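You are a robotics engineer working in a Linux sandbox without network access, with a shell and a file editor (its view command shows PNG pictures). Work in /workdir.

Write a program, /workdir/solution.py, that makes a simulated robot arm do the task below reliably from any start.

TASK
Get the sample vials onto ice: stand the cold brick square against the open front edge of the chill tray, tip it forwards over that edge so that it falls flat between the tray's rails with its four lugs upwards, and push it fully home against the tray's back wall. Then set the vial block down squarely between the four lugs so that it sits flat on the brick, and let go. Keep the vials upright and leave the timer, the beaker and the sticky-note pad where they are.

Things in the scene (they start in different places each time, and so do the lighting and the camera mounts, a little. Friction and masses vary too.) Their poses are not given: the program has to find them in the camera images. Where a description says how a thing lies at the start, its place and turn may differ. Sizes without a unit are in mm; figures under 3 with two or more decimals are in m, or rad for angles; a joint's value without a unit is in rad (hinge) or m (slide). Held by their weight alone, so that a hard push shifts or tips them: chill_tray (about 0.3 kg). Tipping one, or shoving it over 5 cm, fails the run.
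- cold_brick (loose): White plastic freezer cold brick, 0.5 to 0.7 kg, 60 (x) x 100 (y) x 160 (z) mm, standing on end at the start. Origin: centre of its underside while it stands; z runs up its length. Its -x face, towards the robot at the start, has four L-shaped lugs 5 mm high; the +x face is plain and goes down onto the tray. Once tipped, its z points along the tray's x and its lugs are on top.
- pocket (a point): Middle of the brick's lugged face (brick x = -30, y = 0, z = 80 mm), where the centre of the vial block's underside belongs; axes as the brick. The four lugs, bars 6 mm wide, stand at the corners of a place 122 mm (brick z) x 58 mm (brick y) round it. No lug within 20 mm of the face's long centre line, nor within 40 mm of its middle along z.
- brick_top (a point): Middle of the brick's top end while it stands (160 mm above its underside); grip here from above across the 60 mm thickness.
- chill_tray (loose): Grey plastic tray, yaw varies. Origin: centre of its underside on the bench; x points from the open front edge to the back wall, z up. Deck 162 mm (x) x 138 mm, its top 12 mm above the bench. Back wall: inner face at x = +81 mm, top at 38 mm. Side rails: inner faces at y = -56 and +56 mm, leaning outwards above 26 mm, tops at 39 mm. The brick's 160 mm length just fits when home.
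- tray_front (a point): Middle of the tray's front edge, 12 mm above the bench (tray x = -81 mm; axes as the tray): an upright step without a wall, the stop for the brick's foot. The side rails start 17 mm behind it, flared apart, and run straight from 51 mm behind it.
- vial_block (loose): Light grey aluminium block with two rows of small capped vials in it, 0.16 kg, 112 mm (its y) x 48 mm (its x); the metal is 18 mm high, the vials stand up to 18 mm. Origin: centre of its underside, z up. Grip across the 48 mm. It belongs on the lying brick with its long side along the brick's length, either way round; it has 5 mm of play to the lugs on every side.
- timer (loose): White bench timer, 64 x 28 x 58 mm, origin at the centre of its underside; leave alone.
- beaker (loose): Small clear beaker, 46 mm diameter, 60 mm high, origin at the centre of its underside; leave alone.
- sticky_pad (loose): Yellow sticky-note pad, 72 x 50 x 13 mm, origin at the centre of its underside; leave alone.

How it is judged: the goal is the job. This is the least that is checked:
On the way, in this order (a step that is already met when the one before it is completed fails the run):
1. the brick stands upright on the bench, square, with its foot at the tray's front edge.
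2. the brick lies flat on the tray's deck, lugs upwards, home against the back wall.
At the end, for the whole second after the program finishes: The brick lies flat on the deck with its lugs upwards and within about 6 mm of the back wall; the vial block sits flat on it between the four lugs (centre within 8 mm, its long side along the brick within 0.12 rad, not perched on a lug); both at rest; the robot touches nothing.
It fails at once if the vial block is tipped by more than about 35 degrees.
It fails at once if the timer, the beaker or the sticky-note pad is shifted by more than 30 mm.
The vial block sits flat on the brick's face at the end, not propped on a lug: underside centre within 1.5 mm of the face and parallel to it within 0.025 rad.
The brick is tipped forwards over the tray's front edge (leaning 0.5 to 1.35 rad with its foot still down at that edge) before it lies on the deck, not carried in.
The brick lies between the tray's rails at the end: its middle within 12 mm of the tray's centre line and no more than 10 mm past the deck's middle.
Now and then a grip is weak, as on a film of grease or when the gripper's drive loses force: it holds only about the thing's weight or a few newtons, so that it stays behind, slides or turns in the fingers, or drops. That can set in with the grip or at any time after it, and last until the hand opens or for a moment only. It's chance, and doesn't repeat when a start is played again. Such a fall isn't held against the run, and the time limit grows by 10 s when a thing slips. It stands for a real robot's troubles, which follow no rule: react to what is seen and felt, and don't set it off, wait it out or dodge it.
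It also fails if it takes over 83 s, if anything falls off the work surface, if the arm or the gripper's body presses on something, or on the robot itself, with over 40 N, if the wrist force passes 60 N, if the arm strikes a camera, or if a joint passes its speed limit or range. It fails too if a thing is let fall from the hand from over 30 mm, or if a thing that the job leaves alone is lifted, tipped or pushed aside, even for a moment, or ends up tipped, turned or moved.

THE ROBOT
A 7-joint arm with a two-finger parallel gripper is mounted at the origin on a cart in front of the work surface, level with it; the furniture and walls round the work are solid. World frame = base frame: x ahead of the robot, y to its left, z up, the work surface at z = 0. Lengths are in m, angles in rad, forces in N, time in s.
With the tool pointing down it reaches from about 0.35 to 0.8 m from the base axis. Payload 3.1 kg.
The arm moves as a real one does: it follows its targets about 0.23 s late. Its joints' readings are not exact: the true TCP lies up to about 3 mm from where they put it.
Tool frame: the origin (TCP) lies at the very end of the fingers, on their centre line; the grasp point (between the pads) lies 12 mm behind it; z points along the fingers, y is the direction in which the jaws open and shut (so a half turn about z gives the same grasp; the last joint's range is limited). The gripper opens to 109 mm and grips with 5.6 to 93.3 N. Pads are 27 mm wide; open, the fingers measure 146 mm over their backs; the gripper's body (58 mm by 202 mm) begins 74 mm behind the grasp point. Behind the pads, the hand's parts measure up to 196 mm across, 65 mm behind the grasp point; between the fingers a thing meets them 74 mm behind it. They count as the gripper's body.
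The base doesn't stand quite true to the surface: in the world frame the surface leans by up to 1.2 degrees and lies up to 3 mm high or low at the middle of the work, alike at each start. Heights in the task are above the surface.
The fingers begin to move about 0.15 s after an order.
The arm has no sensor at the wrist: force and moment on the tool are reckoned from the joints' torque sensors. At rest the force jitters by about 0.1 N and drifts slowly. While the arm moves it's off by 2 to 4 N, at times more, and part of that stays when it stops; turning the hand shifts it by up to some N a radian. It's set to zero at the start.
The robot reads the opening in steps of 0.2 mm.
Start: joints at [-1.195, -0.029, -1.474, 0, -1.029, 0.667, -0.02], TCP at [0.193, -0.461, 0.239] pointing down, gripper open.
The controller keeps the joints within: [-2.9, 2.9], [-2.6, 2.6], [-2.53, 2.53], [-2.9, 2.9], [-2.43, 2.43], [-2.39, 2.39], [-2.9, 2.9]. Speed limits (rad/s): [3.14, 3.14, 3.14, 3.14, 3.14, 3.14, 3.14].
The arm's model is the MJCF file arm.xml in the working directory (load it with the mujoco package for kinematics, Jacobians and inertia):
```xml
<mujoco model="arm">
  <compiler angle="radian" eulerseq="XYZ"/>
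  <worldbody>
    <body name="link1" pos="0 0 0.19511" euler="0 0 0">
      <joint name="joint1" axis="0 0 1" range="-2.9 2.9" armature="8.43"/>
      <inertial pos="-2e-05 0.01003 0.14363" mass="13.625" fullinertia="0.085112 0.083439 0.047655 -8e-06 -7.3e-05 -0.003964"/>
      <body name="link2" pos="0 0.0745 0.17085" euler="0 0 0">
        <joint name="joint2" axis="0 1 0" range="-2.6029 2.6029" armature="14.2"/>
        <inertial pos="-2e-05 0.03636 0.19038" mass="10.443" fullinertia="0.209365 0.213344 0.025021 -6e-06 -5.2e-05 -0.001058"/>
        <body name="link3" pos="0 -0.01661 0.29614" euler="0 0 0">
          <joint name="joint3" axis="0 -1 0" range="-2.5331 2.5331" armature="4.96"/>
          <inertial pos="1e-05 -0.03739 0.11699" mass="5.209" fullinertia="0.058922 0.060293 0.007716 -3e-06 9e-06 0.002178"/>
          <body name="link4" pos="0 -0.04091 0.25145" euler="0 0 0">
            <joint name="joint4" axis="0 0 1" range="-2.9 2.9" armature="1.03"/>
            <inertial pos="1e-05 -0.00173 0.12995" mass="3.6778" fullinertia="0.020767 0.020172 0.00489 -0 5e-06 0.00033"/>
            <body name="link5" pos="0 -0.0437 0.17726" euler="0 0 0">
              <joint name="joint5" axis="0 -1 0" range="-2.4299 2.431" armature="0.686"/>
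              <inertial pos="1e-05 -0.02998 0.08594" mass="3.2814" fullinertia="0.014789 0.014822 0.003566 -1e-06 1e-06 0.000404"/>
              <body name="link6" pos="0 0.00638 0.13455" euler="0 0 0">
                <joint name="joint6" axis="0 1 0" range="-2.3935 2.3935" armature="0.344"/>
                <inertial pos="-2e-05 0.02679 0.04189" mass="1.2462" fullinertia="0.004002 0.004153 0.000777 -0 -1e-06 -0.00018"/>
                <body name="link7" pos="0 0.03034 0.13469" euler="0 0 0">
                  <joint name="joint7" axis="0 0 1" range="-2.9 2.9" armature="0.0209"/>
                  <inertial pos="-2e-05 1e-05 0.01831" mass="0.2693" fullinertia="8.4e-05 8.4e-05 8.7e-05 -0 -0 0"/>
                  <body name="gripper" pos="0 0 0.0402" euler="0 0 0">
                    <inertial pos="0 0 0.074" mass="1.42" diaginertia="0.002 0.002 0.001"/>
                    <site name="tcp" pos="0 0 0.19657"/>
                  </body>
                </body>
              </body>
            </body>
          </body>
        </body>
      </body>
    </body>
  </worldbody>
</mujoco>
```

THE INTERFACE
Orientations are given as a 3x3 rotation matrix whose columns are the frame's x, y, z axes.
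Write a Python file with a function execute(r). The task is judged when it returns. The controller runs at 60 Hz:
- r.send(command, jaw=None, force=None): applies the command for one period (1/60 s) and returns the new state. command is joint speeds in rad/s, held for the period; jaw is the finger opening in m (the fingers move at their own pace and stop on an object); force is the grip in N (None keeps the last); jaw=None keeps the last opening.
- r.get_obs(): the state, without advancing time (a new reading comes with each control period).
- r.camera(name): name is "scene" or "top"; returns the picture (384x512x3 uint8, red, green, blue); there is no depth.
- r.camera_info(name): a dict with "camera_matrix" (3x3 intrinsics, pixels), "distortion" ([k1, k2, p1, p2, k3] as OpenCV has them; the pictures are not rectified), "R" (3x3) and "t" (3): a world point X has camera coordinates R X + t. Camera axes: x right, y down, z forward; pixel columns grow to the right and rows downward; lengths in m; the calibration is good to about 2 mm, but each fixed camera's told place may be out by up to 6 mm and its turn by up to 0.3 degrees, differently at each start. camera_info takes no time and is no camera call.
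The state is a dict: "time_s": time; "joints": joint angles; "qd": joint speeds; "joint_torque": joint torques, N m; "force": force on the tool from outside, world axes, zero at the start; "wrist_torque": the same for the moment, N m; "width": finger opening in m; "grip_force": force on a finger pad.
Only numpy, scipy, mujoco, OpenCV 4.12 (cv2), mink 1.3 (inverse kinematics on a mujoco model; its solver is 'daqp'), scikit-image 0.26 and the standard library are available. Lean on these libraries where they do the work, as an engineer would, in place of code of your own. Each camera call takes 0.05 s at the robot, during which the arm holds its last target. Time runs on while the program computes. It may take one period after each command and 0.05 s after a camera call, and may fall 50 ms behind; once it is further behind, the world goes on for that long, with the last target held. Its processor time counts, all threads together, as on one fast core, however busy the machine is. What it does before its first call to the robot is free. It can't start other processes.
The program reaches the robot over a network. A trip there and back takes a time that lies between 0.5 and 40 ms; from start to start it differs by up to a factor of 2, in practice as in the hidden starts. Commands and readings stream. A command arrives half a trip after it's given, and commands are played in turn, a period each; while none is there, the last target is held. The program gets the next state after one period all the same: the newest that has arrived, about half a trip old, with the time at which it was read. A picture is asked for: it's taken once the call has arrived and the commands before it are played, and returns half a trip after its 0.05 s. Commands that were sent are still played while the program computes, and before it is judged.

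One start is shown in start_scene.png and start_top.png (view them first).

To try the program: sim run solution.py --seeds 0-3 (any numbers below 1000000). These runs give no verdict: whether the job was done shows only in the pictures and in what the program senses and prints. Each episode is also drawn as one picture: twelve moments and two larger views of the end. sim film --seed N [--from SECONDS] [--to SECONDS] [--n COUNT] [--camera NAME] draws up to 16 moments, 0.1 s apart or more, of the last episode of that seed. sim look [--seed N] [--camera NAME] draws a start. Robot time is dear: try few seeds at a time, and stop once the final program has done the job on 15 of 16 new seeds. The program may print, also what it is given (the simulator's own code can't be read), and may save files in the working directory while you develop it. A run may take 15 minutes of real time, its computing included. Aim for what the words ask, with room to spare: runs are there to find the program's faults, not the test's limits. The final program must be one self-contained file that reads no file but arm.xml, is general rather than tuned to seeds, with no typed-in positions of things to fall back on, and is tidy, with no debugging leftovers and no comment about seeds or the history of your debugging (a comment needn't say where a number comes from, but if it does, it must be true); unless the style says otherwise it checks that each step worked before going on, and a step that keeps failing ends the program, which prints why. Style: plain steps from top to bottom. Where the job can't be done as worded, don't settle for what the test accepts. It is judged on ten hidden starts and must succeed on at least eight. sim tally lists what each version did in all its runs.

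```bash
cd /workdir; ls -la; sim --help; nproc; python -c "import mujoco; print(mujoco.__version__)"
```

View /workdir/start_scene.png

View /workdir/start_top.png

```text
total 552
drwxr-xr-x  3 agent agent   4096 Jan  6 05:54 .
drwxr-xr-x 23 root  root    4096 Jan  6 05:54 ..
-rw-r--r--  1 agent agent   2431 Jan  1  1970 arm.xml
drwxr-xr-x  2 agent agent   4096 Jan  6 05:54 pics
-rw-r--r--  1 agent agent 282680 Jan  1  1970 start_scene.png
-rw-r--r--  1 agent agent 259142 Jan  1  1970 start_top.png
usage: sim [-h] {run,look,film,tally} ...

positional arguments:
  {run,look,film,tally}

options:
  -h, --help            show this help message and exit
4
3.10.0
```

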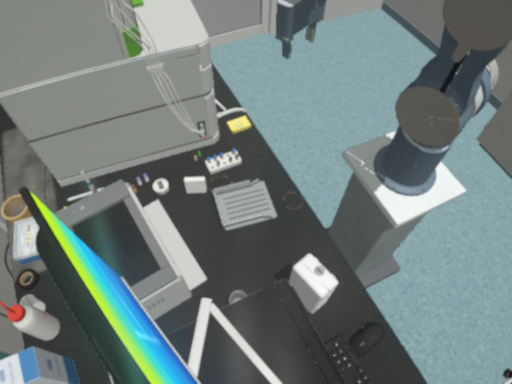

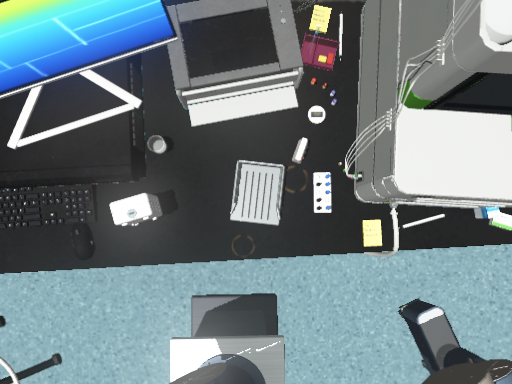

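```bash
cd /workdir; for c in run look film tally; do sim $c --help; done; ls pics; sim look --seed 1; sim look --seed 2 --camera top; ls pics
```

```text
usage: sim run [-h] [--seeds SEEDS] [--film] program

positional arguments:
  program

options:
  -h, --help     show this help message and exit
  --seeds SEEDS
  --film
usage: sim look [-h] [--seed SEED] [--camera CAMERA]

options:
  -h, --help       show this help message and exit
  --seed SEED
  --camera CAMERA
usage: sim film [-h] [--seed SEED] [--from START] [--to STOP] [--n N]
                [--camera CAMERA]

options:
  -h, --help       show this help message and exit
  --seed SEED
  --from START
  --to STOP
  --n N
  --camera CAMERA
usage: sim tally [-h] [program]

positional arguments:
  program

options:
  -h, --help  show this help message and exit
picture: /workdir/pics/look_1.png
picture: /workdir/pics/look_2.png
look_1.png
look_2.png
```

View /workdir/pics/look_1.png

View /workdir/pics/look_2.png

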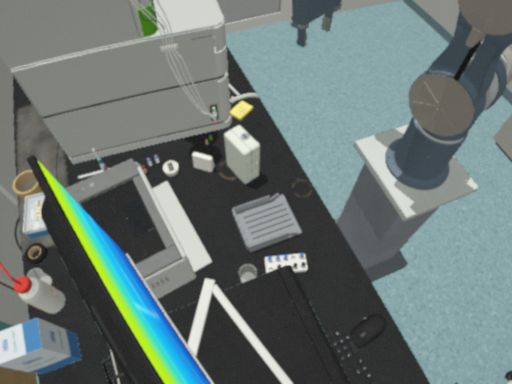

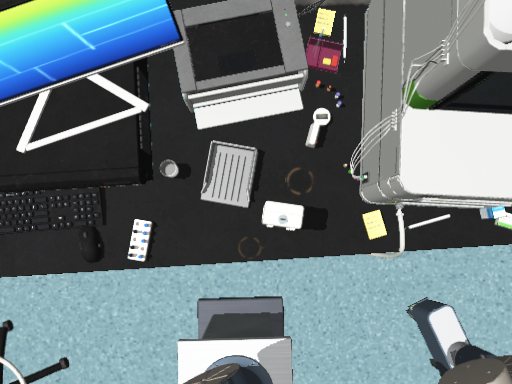

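```bash
cd /workdir; mkdir -p data dev; cat > dev/grab.py <<'E'
import numpy as np, pickle, os, time
def execute(r):
    d={}
    for n in ("top","scene"):
        d[n]=[r.camera(n) for _ in range(3)]; d[n+"_info"]=r.camera_info(n)
    d["obs"]=r.get_obs()
    i=0
    fn="/workdir/data/s_%d.pkl"%time.time_ns()
    pickle.dump(d,open(fn,"wb")); print(fn, os.getcwd())
    print(d["top_info"],d["scene_info"],d["obs"])
E
time sim run dev/grab.py --seeds 0-1; ls data
```

```text
seed 0: ran (1.6 s)
  peaks (forces smoothed over 0.04 s; joint_speed as a share of its limit): {'wrist_N': 0.65, 'joint_speed': 0.0}
  printed:
    /workdir/data/s_1799214924039484277.pkl /workdir
    {'camera_matrix': array([[510.94320944,   0.        , 250.66470633],
           [  0.        , 510.94320944, 194.85508973],
           [  0.        ,   0.        ,   1.        ]]), 'distortion': array([-0.02007048,  0.        ,  0.        ,  0.        ,  0.        ]), 'R': array([[ 0.00262876, -0.99990332,  0.01365412],
           [-0.9969585 , -0.00368405, -0.07784709],
           [ 0.07788986, -0.01340795, -0.99687181]]), 't': array([-0.0458632 ,  0.57278499,  1.38867197])} {'camera_matrix': array([[354.89520151,   0.        , 251.01564619],
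           [  0.        , 354.89520151, 187.03620827],
           [  0.        ,   0.        ,   1.        ]]), 'distortion': array([-0.10925318,  0.        ,  0.        ,  0.        ,  0.        ]), 'R': array([[-0.91011451,  0.41383821, -0.02072463],
           [ 0.35643046,  0.75639618, -0.54847255],
           [-0.21130287, -0.50655972, -0.83591169]]), 't': array([ 0.51691786, -0.07133952,  1.15659325])} {'time_s': 0.3, 'joints': array([-1.19501640e+00, -2.16530741e-02, -1.48660364e+00,  1.38028206e-03,
           -1.03170066e+00,  6.67147997e-01, -2.00040143e-02]), 'qd': array([ 6.22485854e-05,  3.29549146e-03, -4.08921827e-03,  1.28801087e-03,
           -1.27683183e-03,  1.86953678e-03,  6.39873639e-04]), 'joint_torque': array([  0.62997842, -49.45095008,  48.92691616,  -2.02539664,
             3.11620564,   0.30550748,   0.06009482]), 'force': array([-0.95185765, -0.96826878, -0.35296354]), 'wrist_torque': array([-0.18912519,  0.14302154,  0.05588671]), 'grip_force': 0.0, 'width': 0.109436}
seed 1: ran (1.61 s)
  peaks (forces smoothed over 0.04 s; joint_speed as a share of its limit): {'wrist_N': 0.65, 'joint_speed': 0.0}
  printed:
    /workdir/data/s_1799214921962761593.pkl /workdir
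    {'camera_matrix': array([[510.94320944,   0.        , 250.66470633],
           [  0.        , 510.94320944, 194.85508973],
           [  0.        ,   0.        ,   1.        ]]), 'distortion': array([-0.02007048,  0.        ,  0.        ,  0.        ,  0.        ]), 'R': array([[-0.01938408, -0.99965774,  0.01756893],
           [-0.99838869,  0.01841616, -0.05367376],
           [ 0.05333183, -0.01858104, -0.99840396]]), 't': array([-0.0519289 ,  0.53921778,  1.39756423])} {'camera_matrix': array([[354.89520151,   0.        , 251.01564619],
           [  0.        , 354.89520151, 187.03620827],
           [  0.        ,   0.        ,   1.        ]]), 'distortion': array([-0.10925318,  0.        ,  0.        ,  0.        ,  0.        ]), 'R': array([[-0.93352568,  0.3583134 , -0.01188774],
           [ 0.30980151,  0.78956117, -0.52973217],
           [-0.18042404, -0.49820142, -0.84808166]]), 't': array([ 0.55811575, -0.08672057,  1.15585716])} {'time_s': 0.3083, 'joints': array([-1.19502848e+00, -2.16164550e-02, -1.48663840e+00,  1.37354913e-03,
           -1.03171600e+00,  6.67146938e-01, -1.99994843e-02]), 'qd': array([-0.00123075,  0.00258311, -0.00283499,  0.00164741, -0.00300484,
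            0.00077872, -0.00101366]), 'joint_torque': array([-9.80642704e-02, -4.95699932e+01,  4.95219452e+01, -2.66898626e+00,
            3.73870506e+00, -1.31369905e-01, -1.49179179e-02]), 'force': array([-6.09853566e-04,  1.22707992e+00, -4.96934382e-01]), 'wrist_torque': array([ 0.05396483,  0.0040519 , -0.0096228 ]), 'grip_force': 0.0, 'width': 0.109436}
2 run
s_1799214921962761593.pkl
s_1799214924039484277.pkl

real	0m23.090s
user	0m0.040s
sys	0m0.008s
```

```bash
cd /workdir; rm data/*; sed -i '$d' dev/grab.py; sim run dev/grab.py --seeds 0-19 > dev/log.txt; python - <<'E'
import re,os
t=open('dev/log.txt').read()
for s,f in re.findall(r'seed (\d+):.*?(/workdir/data/s_\d+.pkl)',t,re.S): os.rename(f,'data/start%s.pkl'%s)
E
ls data pics; cat > dev/common.py <<'E'
import numpy as np, pickle, cv2
def load(s): return pickle.load(open('/workdir/data/start%d.pkl'%s,'rb'))
def proj(info,P):
    P=np.asarray(P,float); X=P@info['R'].T+info['t']; x=X[...,:2]/X[...,2:]
    r2=(x**2).sum(-1,keepdims=True); x=x*(1+info['distortion'][0]*r2)
    K=info['camera_matrix']; return x*K[0,0]+K[:2,2]
def ortho(img,info,z=0,x0=.3,x1=.85,y0=-.45,y1=.5,res=.001):
    X,Y=np.meshgrid(np.arange(x1,x0,-res),np.arange(y1,y0,-res),indexing='ij')
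    uv=proj(info,np.stack([X,Y,0*X+z],-1)).astype('f4')
    return cv2.remap(img,uv[...,0],uv[...,1],cv2.INTER_CUBIC)
def save(fn,img): cv2.imwrite(fn,np.ascontiguousarray(img[...,::-1]))
E
cd dev; python - <<'E'
from common import *
for cam in ('top','scene'):
    ims=[ortho(load(s)[cam][0],load(s)[cam+'_info'],res=.002) for s in range(20)]
    save('/workdir/pics/all_%s.png'%cam,np.vstack([np.hstack(ims[i:i+4]) for i in range(0,20,4)]))
for s in range(4):
    d=load(s)
    for c in ('top','scene'): i=d[c+'_info']; print(-i['R'].T@i['t'], np.std(d[c][0].astype(float)-d[c][1])/1.414)
E
```

View /workdir/pics/all_top.png

View /workdir/pics/all_scene.png

```text
data:
start0.pkl
start1.pkl
start10.pkl
start11.pkl
start12.pkl
start13.pkl
start14.pkl
start15.pkl
start16.pkl
start17.pkl
start18.pkl
start19.pkl
start2.pkl
start3.pkl
start4.pkl
start5.pkl
start6.pkl
start7.pkl
start8.pkl
start9.pkl

pics:
look_1.png
look_2.png
[ 0.46299996 -0.02512935  1.4295438 ] 0.5685722915161505
[0.7402735  0.42592413 0.93839498] 1.163809714896799
[ 0.46280768 -0.03587326  1.42518784] 0.5846726717641453
[0.75642596 0.44434052 0.94095732] 1.2474972103196256
[ 0.44887394 -0.04304966  1.45404693] 0.5631527592360266
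[0.73554743 0.42572762 0.94695668] 1.2347955899685759
[ 0.46416007 -0.0435364   1.44907813] 0.5705085772594747
[0.74507029 0.43745474 0.9511475 ] 1.2535322399699973
```

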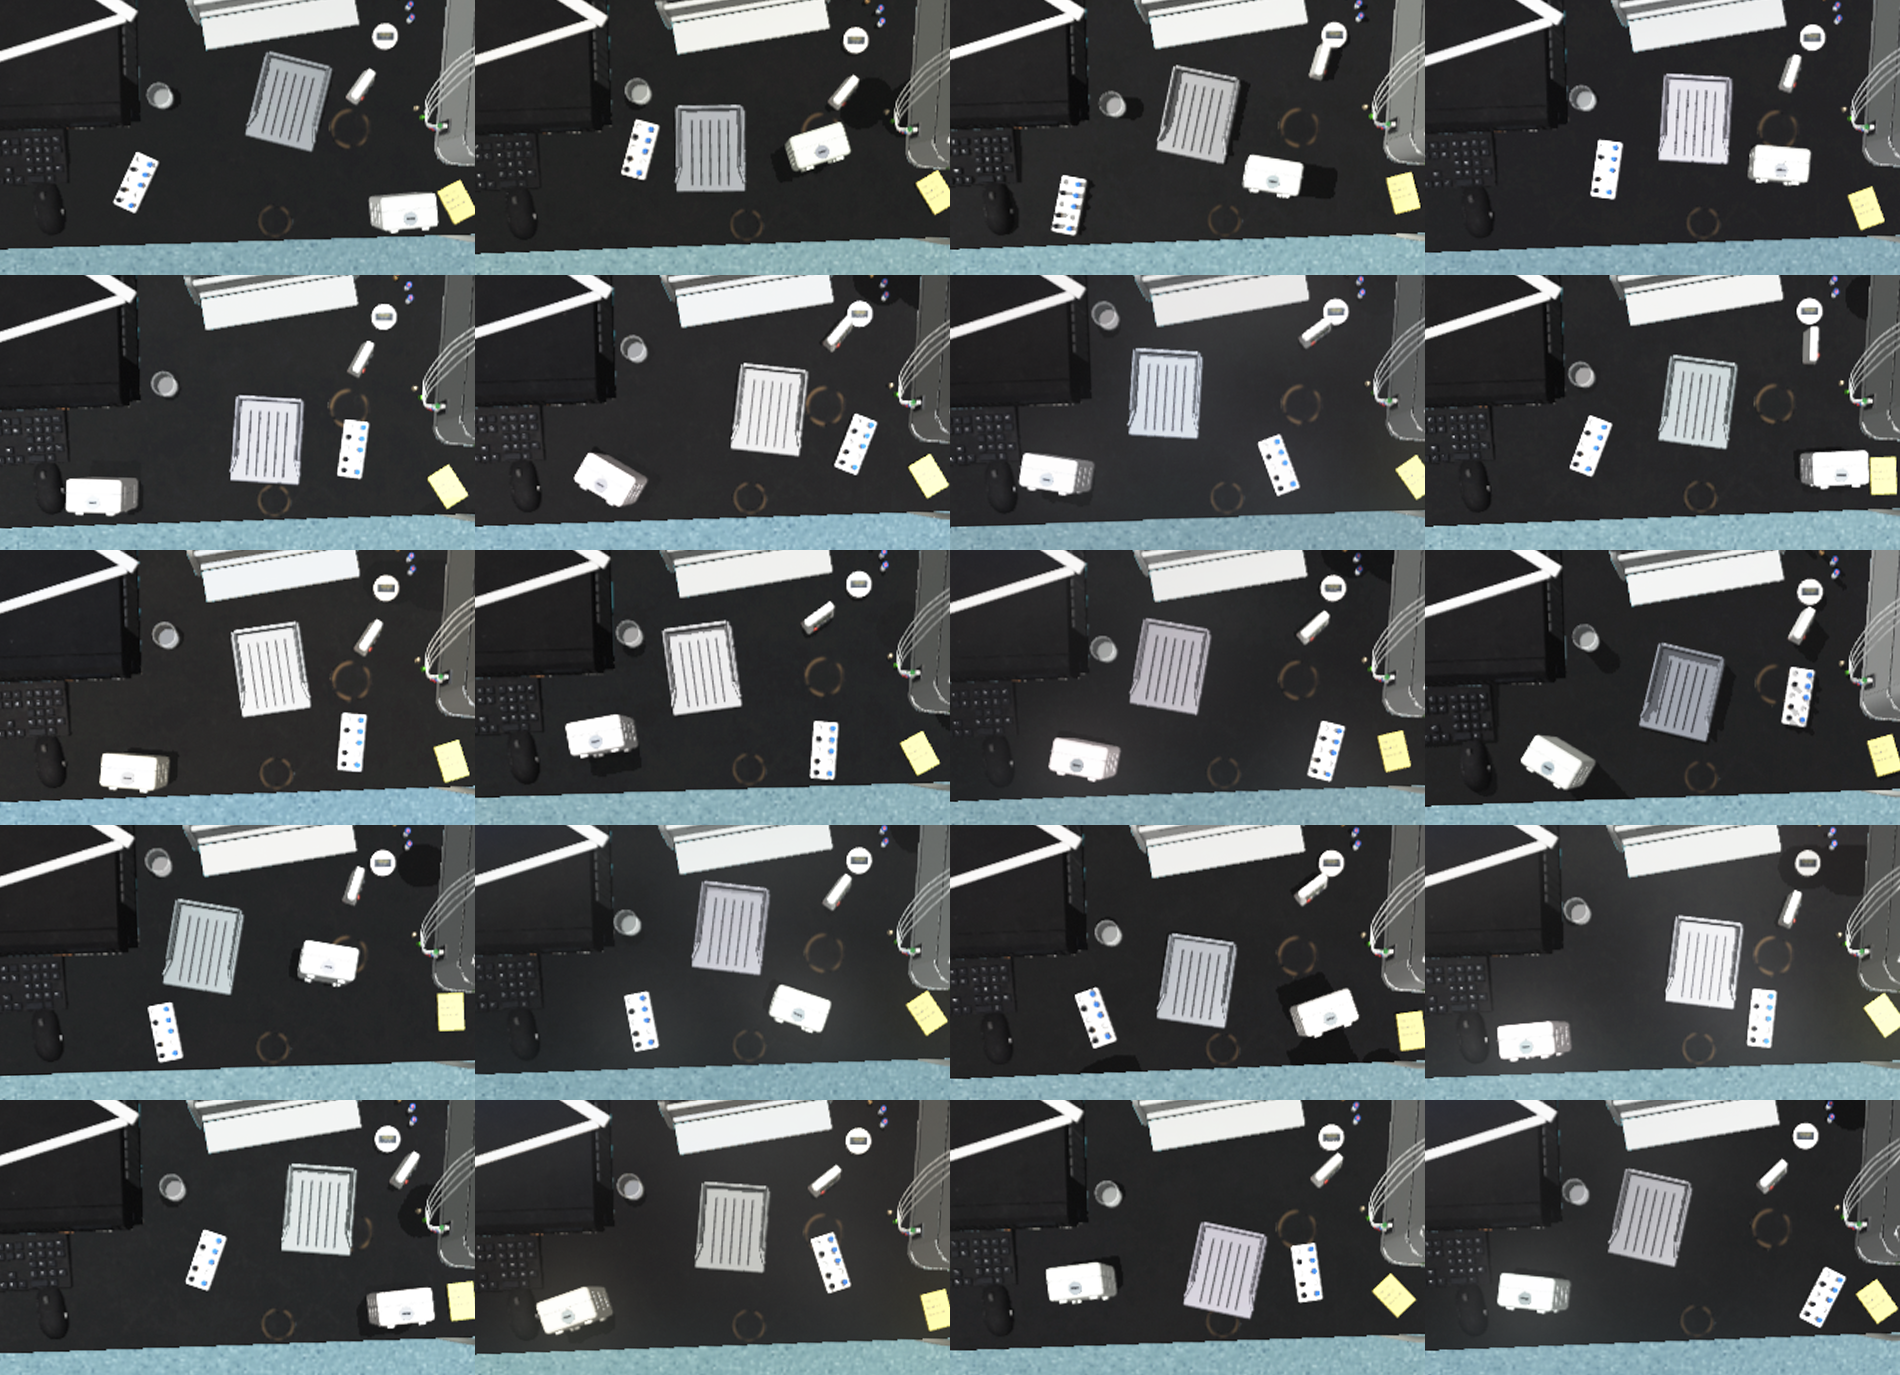

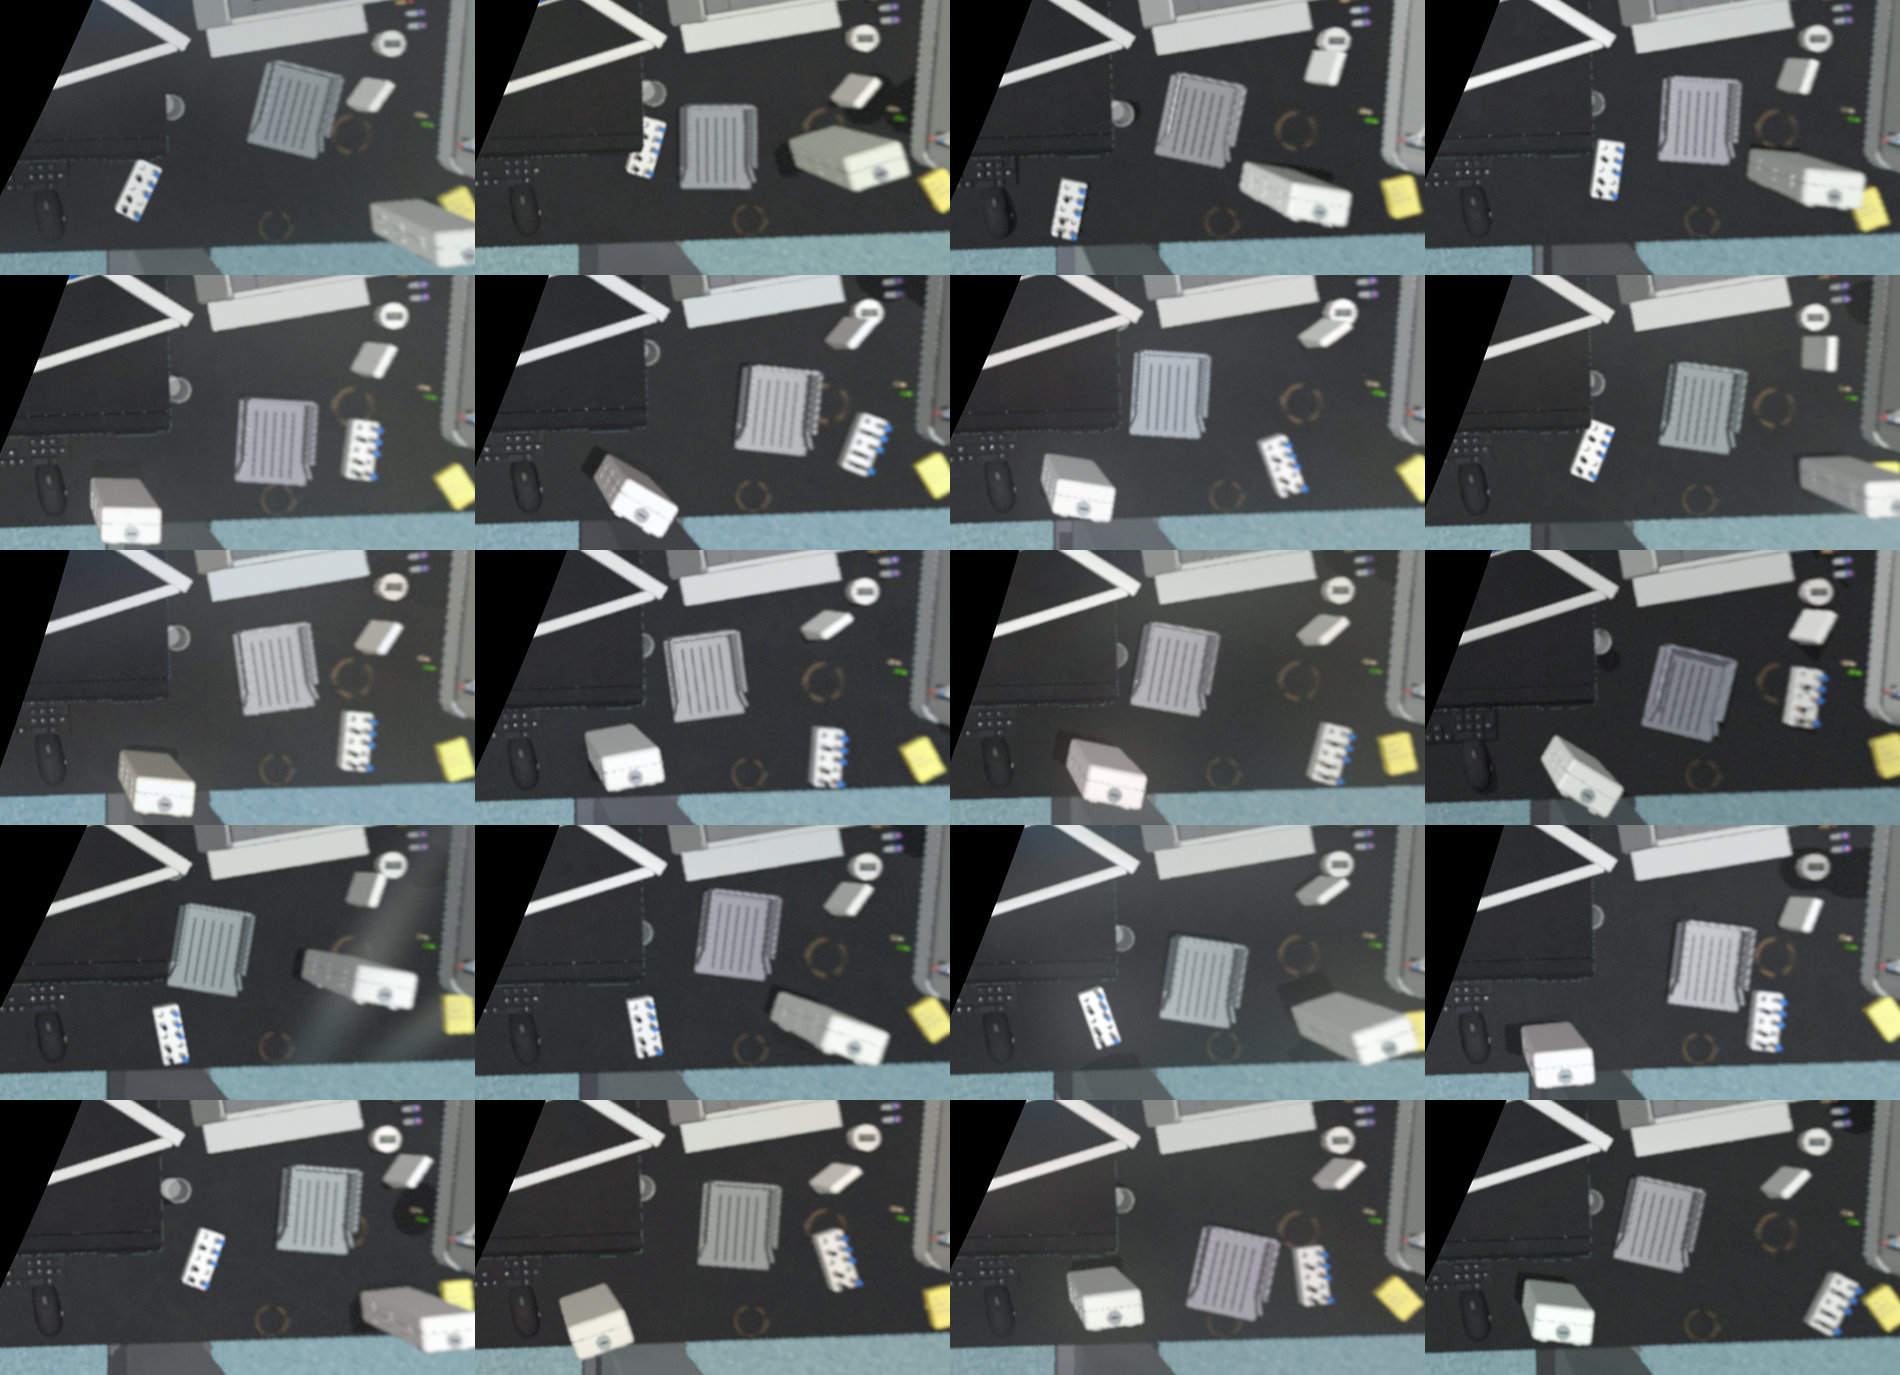

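```bash
cd /workdir/dev; python - <<'E'
from common import *
a=[cv2.resize(load(s)['top'][0][120:270,90:400],None,fx=6,fy=6,interpolation=cv2.INTER_NEAREST) for s in (1,11)]
save('/workdir/pics/z.png',np.vstack(a))
a=[cv2.resize(load(s)['scene'][0][110:330,170:370],None,fx=4.6,fy=4.6,interpolation=cv2.INTER_CUBIC) for s in (1,11)]
save('/workdir/pics/z2.png',np.hstack(a))
E
```

View /workdir/pics/z.png

View /workdir/pics/z2.png

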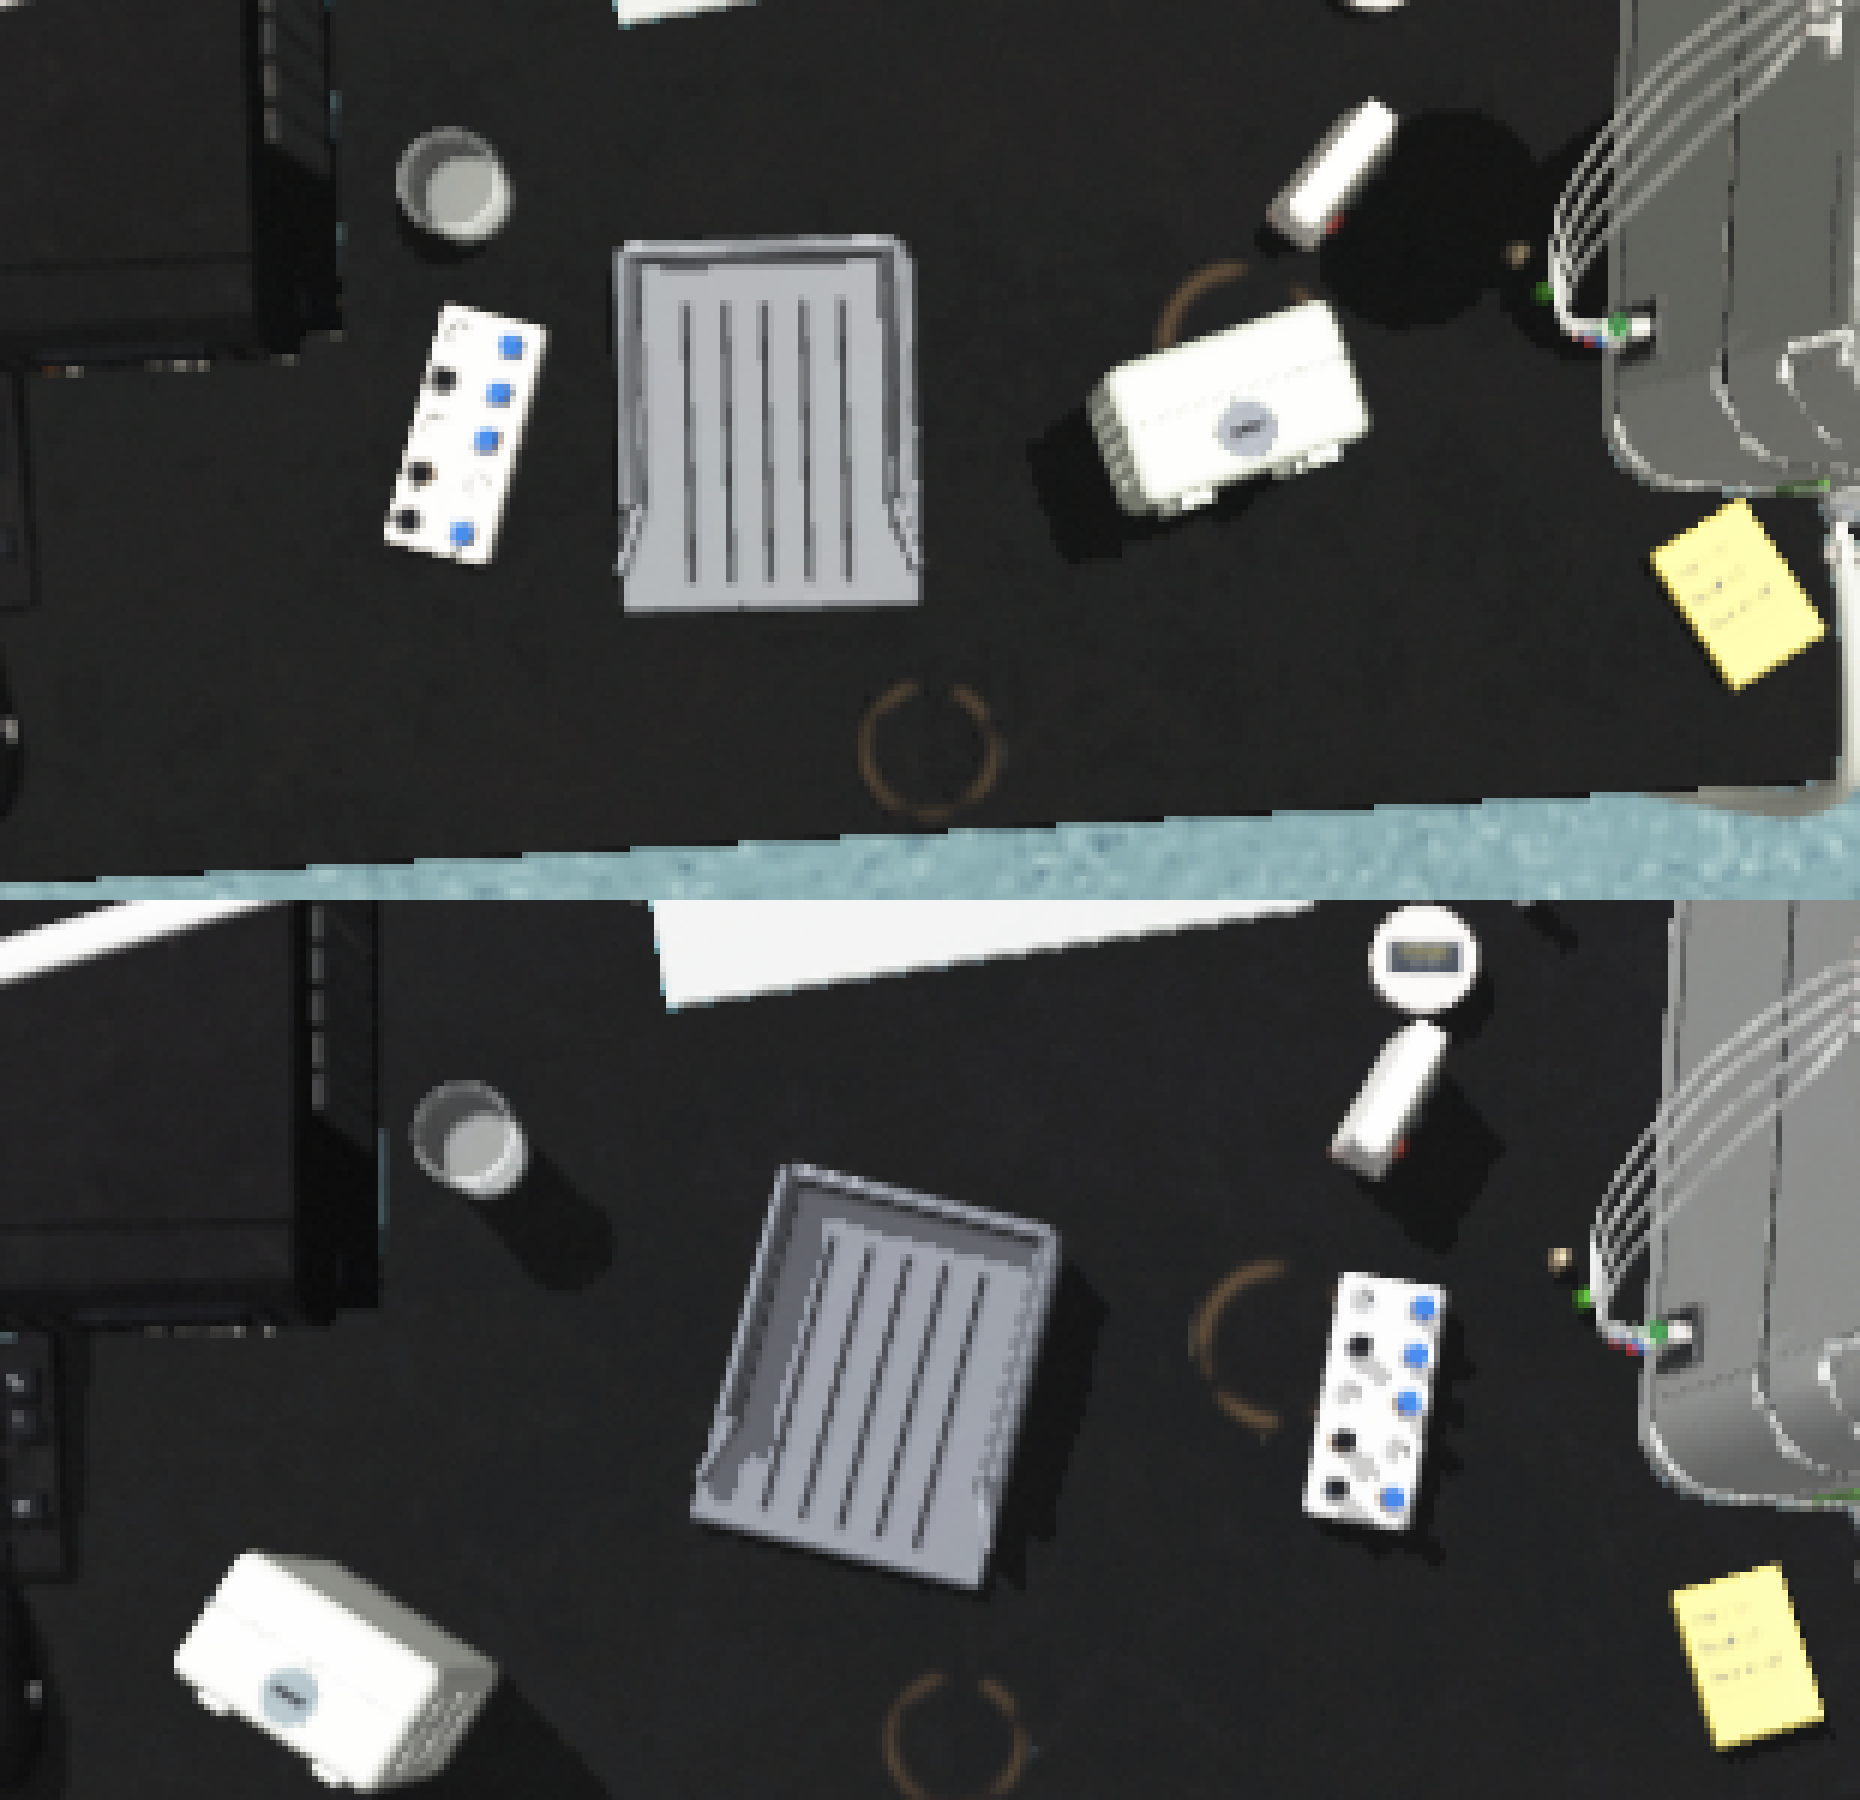

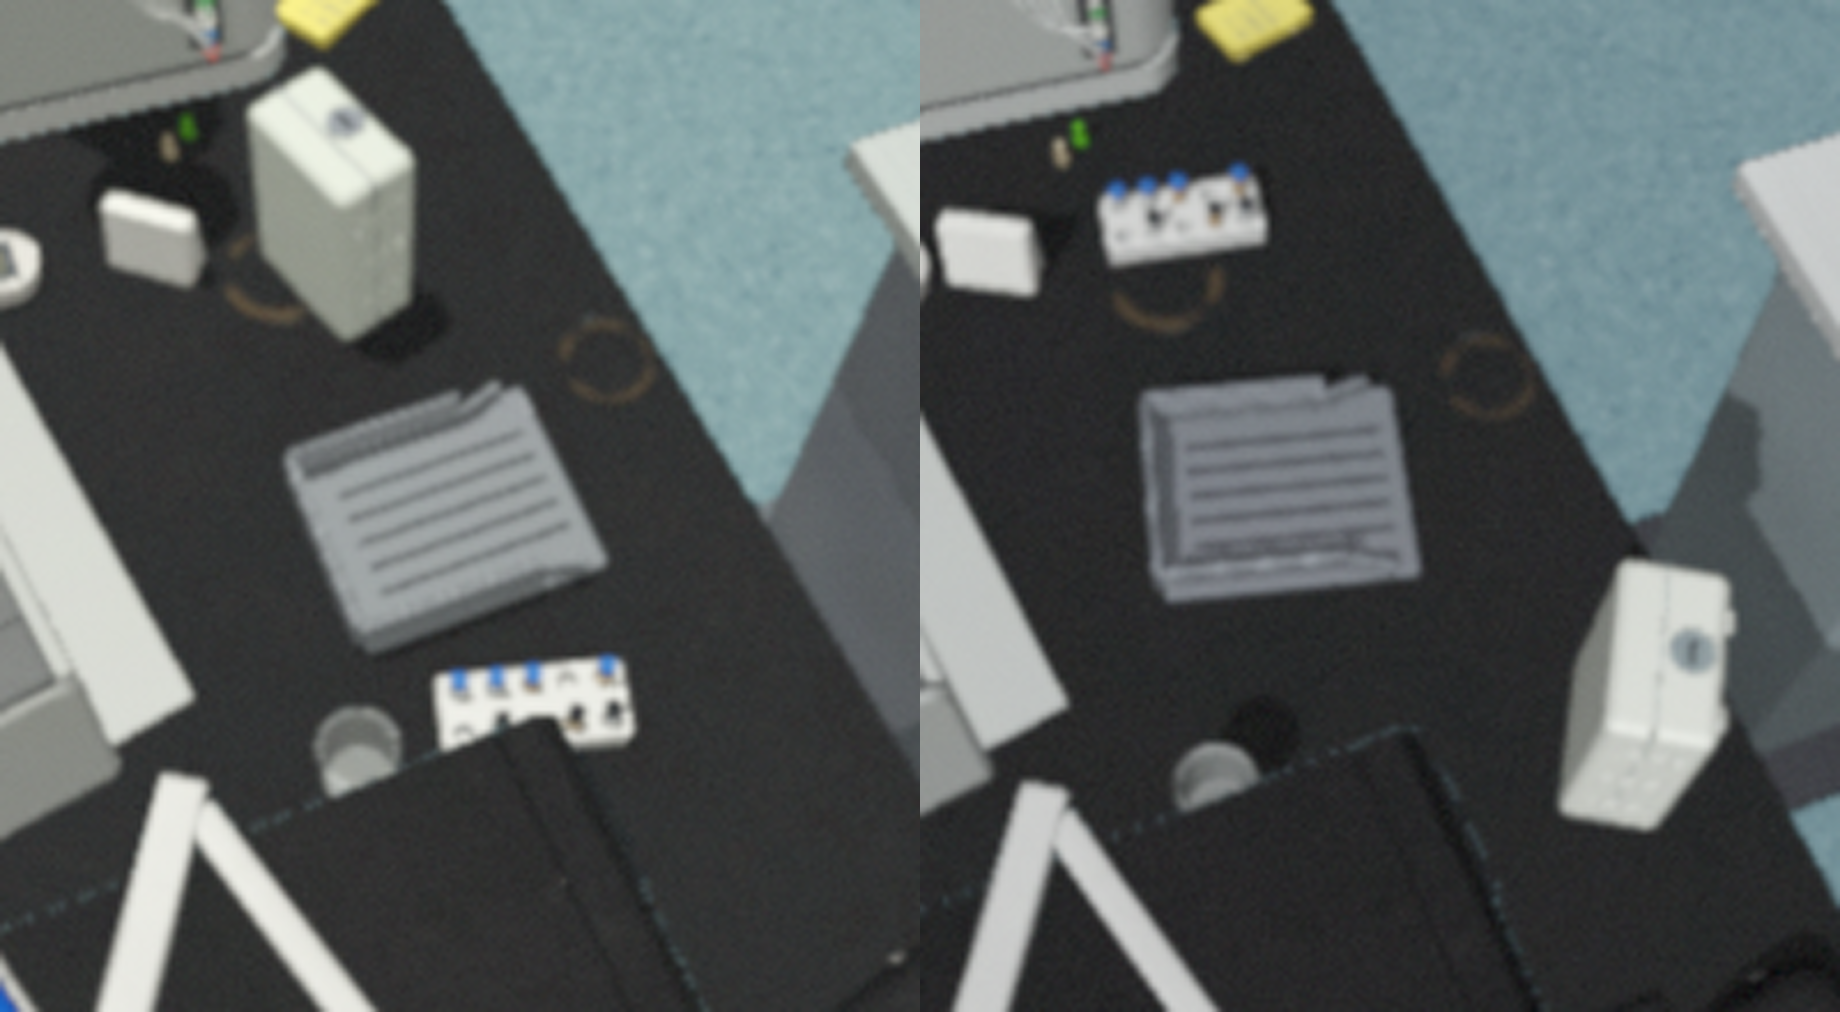

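```bash
cd /workdir; cat > dev/exp1.py <<'E'
import numpy as np, mujoco, mink, pickle, time
from scipy.spatial.transform import Rotation as Rot, Slerp
DT=1/60
model=mujoco.MjModel.from_xml_path("arm.xml"); data=mujoco.MjData(model)
def fk(q):
    data.qpos[:]=q; mujoco.mj_kinematics(model,data); return data.site_xpos[0].copy(), data.site_xmat[0].reshape(3,3).copy()
def down(yaw,pitch=0):
    return (Rot.from_euler('z',yaw)*Rot.from_euler('y',np.pi-pitch)).as_matrix()
LOG=[];IM=[]
class A:
    def __init__(s,r):
        s.r=r; s.o=r.get_obs(); s.cfg=mink.Configuration(model); s.cfg.update(s.o['joints'])
        s.t=mink.FrameTask('tcp','site',1.,.5); s.post=mink.PostureTask(model,np.array([0,1,1,3,1,1,0])*3e-3); s.post.set_target(s.o['joints'])
        s.p,s.R=fk(s.cfg.q)
    def step(s,p,R,**k):
        s.t.set_target(mink.SE3.from_rotation_and_translation(mink.SO3.from_matrix(R),p))
        v=mink.solve_ik(s.cfg,[s.t,s.post],DT,'daqp',2e-3)
        v=v/max(1,abs(v).max()/2); s.cfg.integrate_inplace(v,DT); s.p,s.R=p,R
        s.o=s.r.send(v,**k); LOG.append(dict(s.o,qc=s.cfg.q,pc=p.copy(),pm=fk(s.o['joints'])[0]))
    def move(s,p,R,T):
        p0=s.p; p=np.array(p); sl=Slerp([0,1],Rot.from_matrix([s.R,R])); n=int(T*60)
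        for i in range(1,n+1):
            u=i/n; u=u**3*(10-15*u+6*u*u); s.step(p0+(p-p0)*u,sl(min(u,1)).as_matrix())
    def wait(s,T,**k):
        for i in range(int(T*60)): s.step(s.p,s.R,**k)
    def snap(s,tag):
        IM.append(dict(tag=tag,top=s.r.camera('top'),scene=s.r.camera('scene'),o=s.o))
    def probe(s):
        F=[]
        for i in range(400):
            s.step(s.p-[0,0,.008*DT],s.R); F.append(s.o['force'][2])
            if i>50 and F[-1]-np.mean(F[-40:-20])>8: break
        print('probe',fk(s.o['joints'])[0],s.p,i)
def execute(r):
    a=A(r); print(a.p,a.R, fk([-1.195, -0.029, -1.474, 0, -1.029, 0.667, -0.02]))
    try:
        a.wait(.3); a.snap('start')
        a.move([.33,-.25,.25],down(-.6),1.5); a.move([.35,0,.25],down(0),1.5); a.wait(.8); a.snap('look')
        a.move([.52,0,.15],down(0,.7),2); a.wait(.8); a.snap('tilt_open'); a.wait(1,jaw=.05); a.snap('tilt_half'); a.wait(1,jaw=0.); a.snap('tilt_closed')
        for x,y in [(.42,0),(.42,-.2),(.6,-.22),(.6,.08),(.42,.14)]:
            a.move([a.p[0],a.p[1],.12],a.R,.8); a.move([x,y,.12],down(0),1.3); a.move([x,y,.022],down(0),1); a.wait(.4); a.probe(); 
            a.move(a.p+[0,0,.01],a.R,.3)
        a.move([.42,.0,.15],down(0),1.3);a.move([.42,0,.15],down(np.pi/2),1.5); a.wait(1,jaw=.109); a.snap('x')
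    finally:
        pickle.dump(dict(log=LOG,im=IM,top_info=r.camera_info('top'),scene_info=r.camera_info('scene')),open('data/exp1.pkl','wb'))
E
python - <<'E'
import sys; sys.path.insert(0,'dev')
from exp1 import *
print(fk([-1.195, -0.029, -1.474, 0, -1.029, 0.667, -0.02]), down(0))
E
cd dev; python - <<'E'
from common import *
d=load(13); im=ortho(d['top'][0],d['top_info']).copy()
for x,y in [(.42,0),(.42,-.2),(.6,-.22),(.6,.08),(.42,.14)]: cv2.circle(im,(int((.5-y)*1000),int((.85-x)*1000)),20,(255,0,0))
o=[]
for s in (19,13):
  d=load(s); im=ortho(d['top'][0],d['top_info']).copy()
  for x,y in [(.42,0),(.42,-.2),(.6,-.22),(.6,.08),(.42,.14)]: cv2.circle(im,(int((.5-y)*1000),int((.85-x)*1000)),20,(255,0,0))
  o.append(im)
save('../pics/z.png',np.hstack(o))
E
```

View /workdir/pics/z.png

```text
(array([ 0.19290252, -0.46167508,  0.23863952]), array([[-3.85543009e-01,  9.22689840e-01,  2.17511797e-04],
       [ 9.22689675e-01,  3.85543070e-01, -5.51295615e-04],
       [-5.92535028e-04, -1.18522809e-05, -9.99999824e-01]])) [[-1.0000000e+00  0.0000000e+00  1.2246468e-16]
 [ 0.0000000e+00  1.0000000e+00  0.0000000e+00]
 [-1.2246468e-16  0.0000000e+00 -1.0000000e+00]]
```

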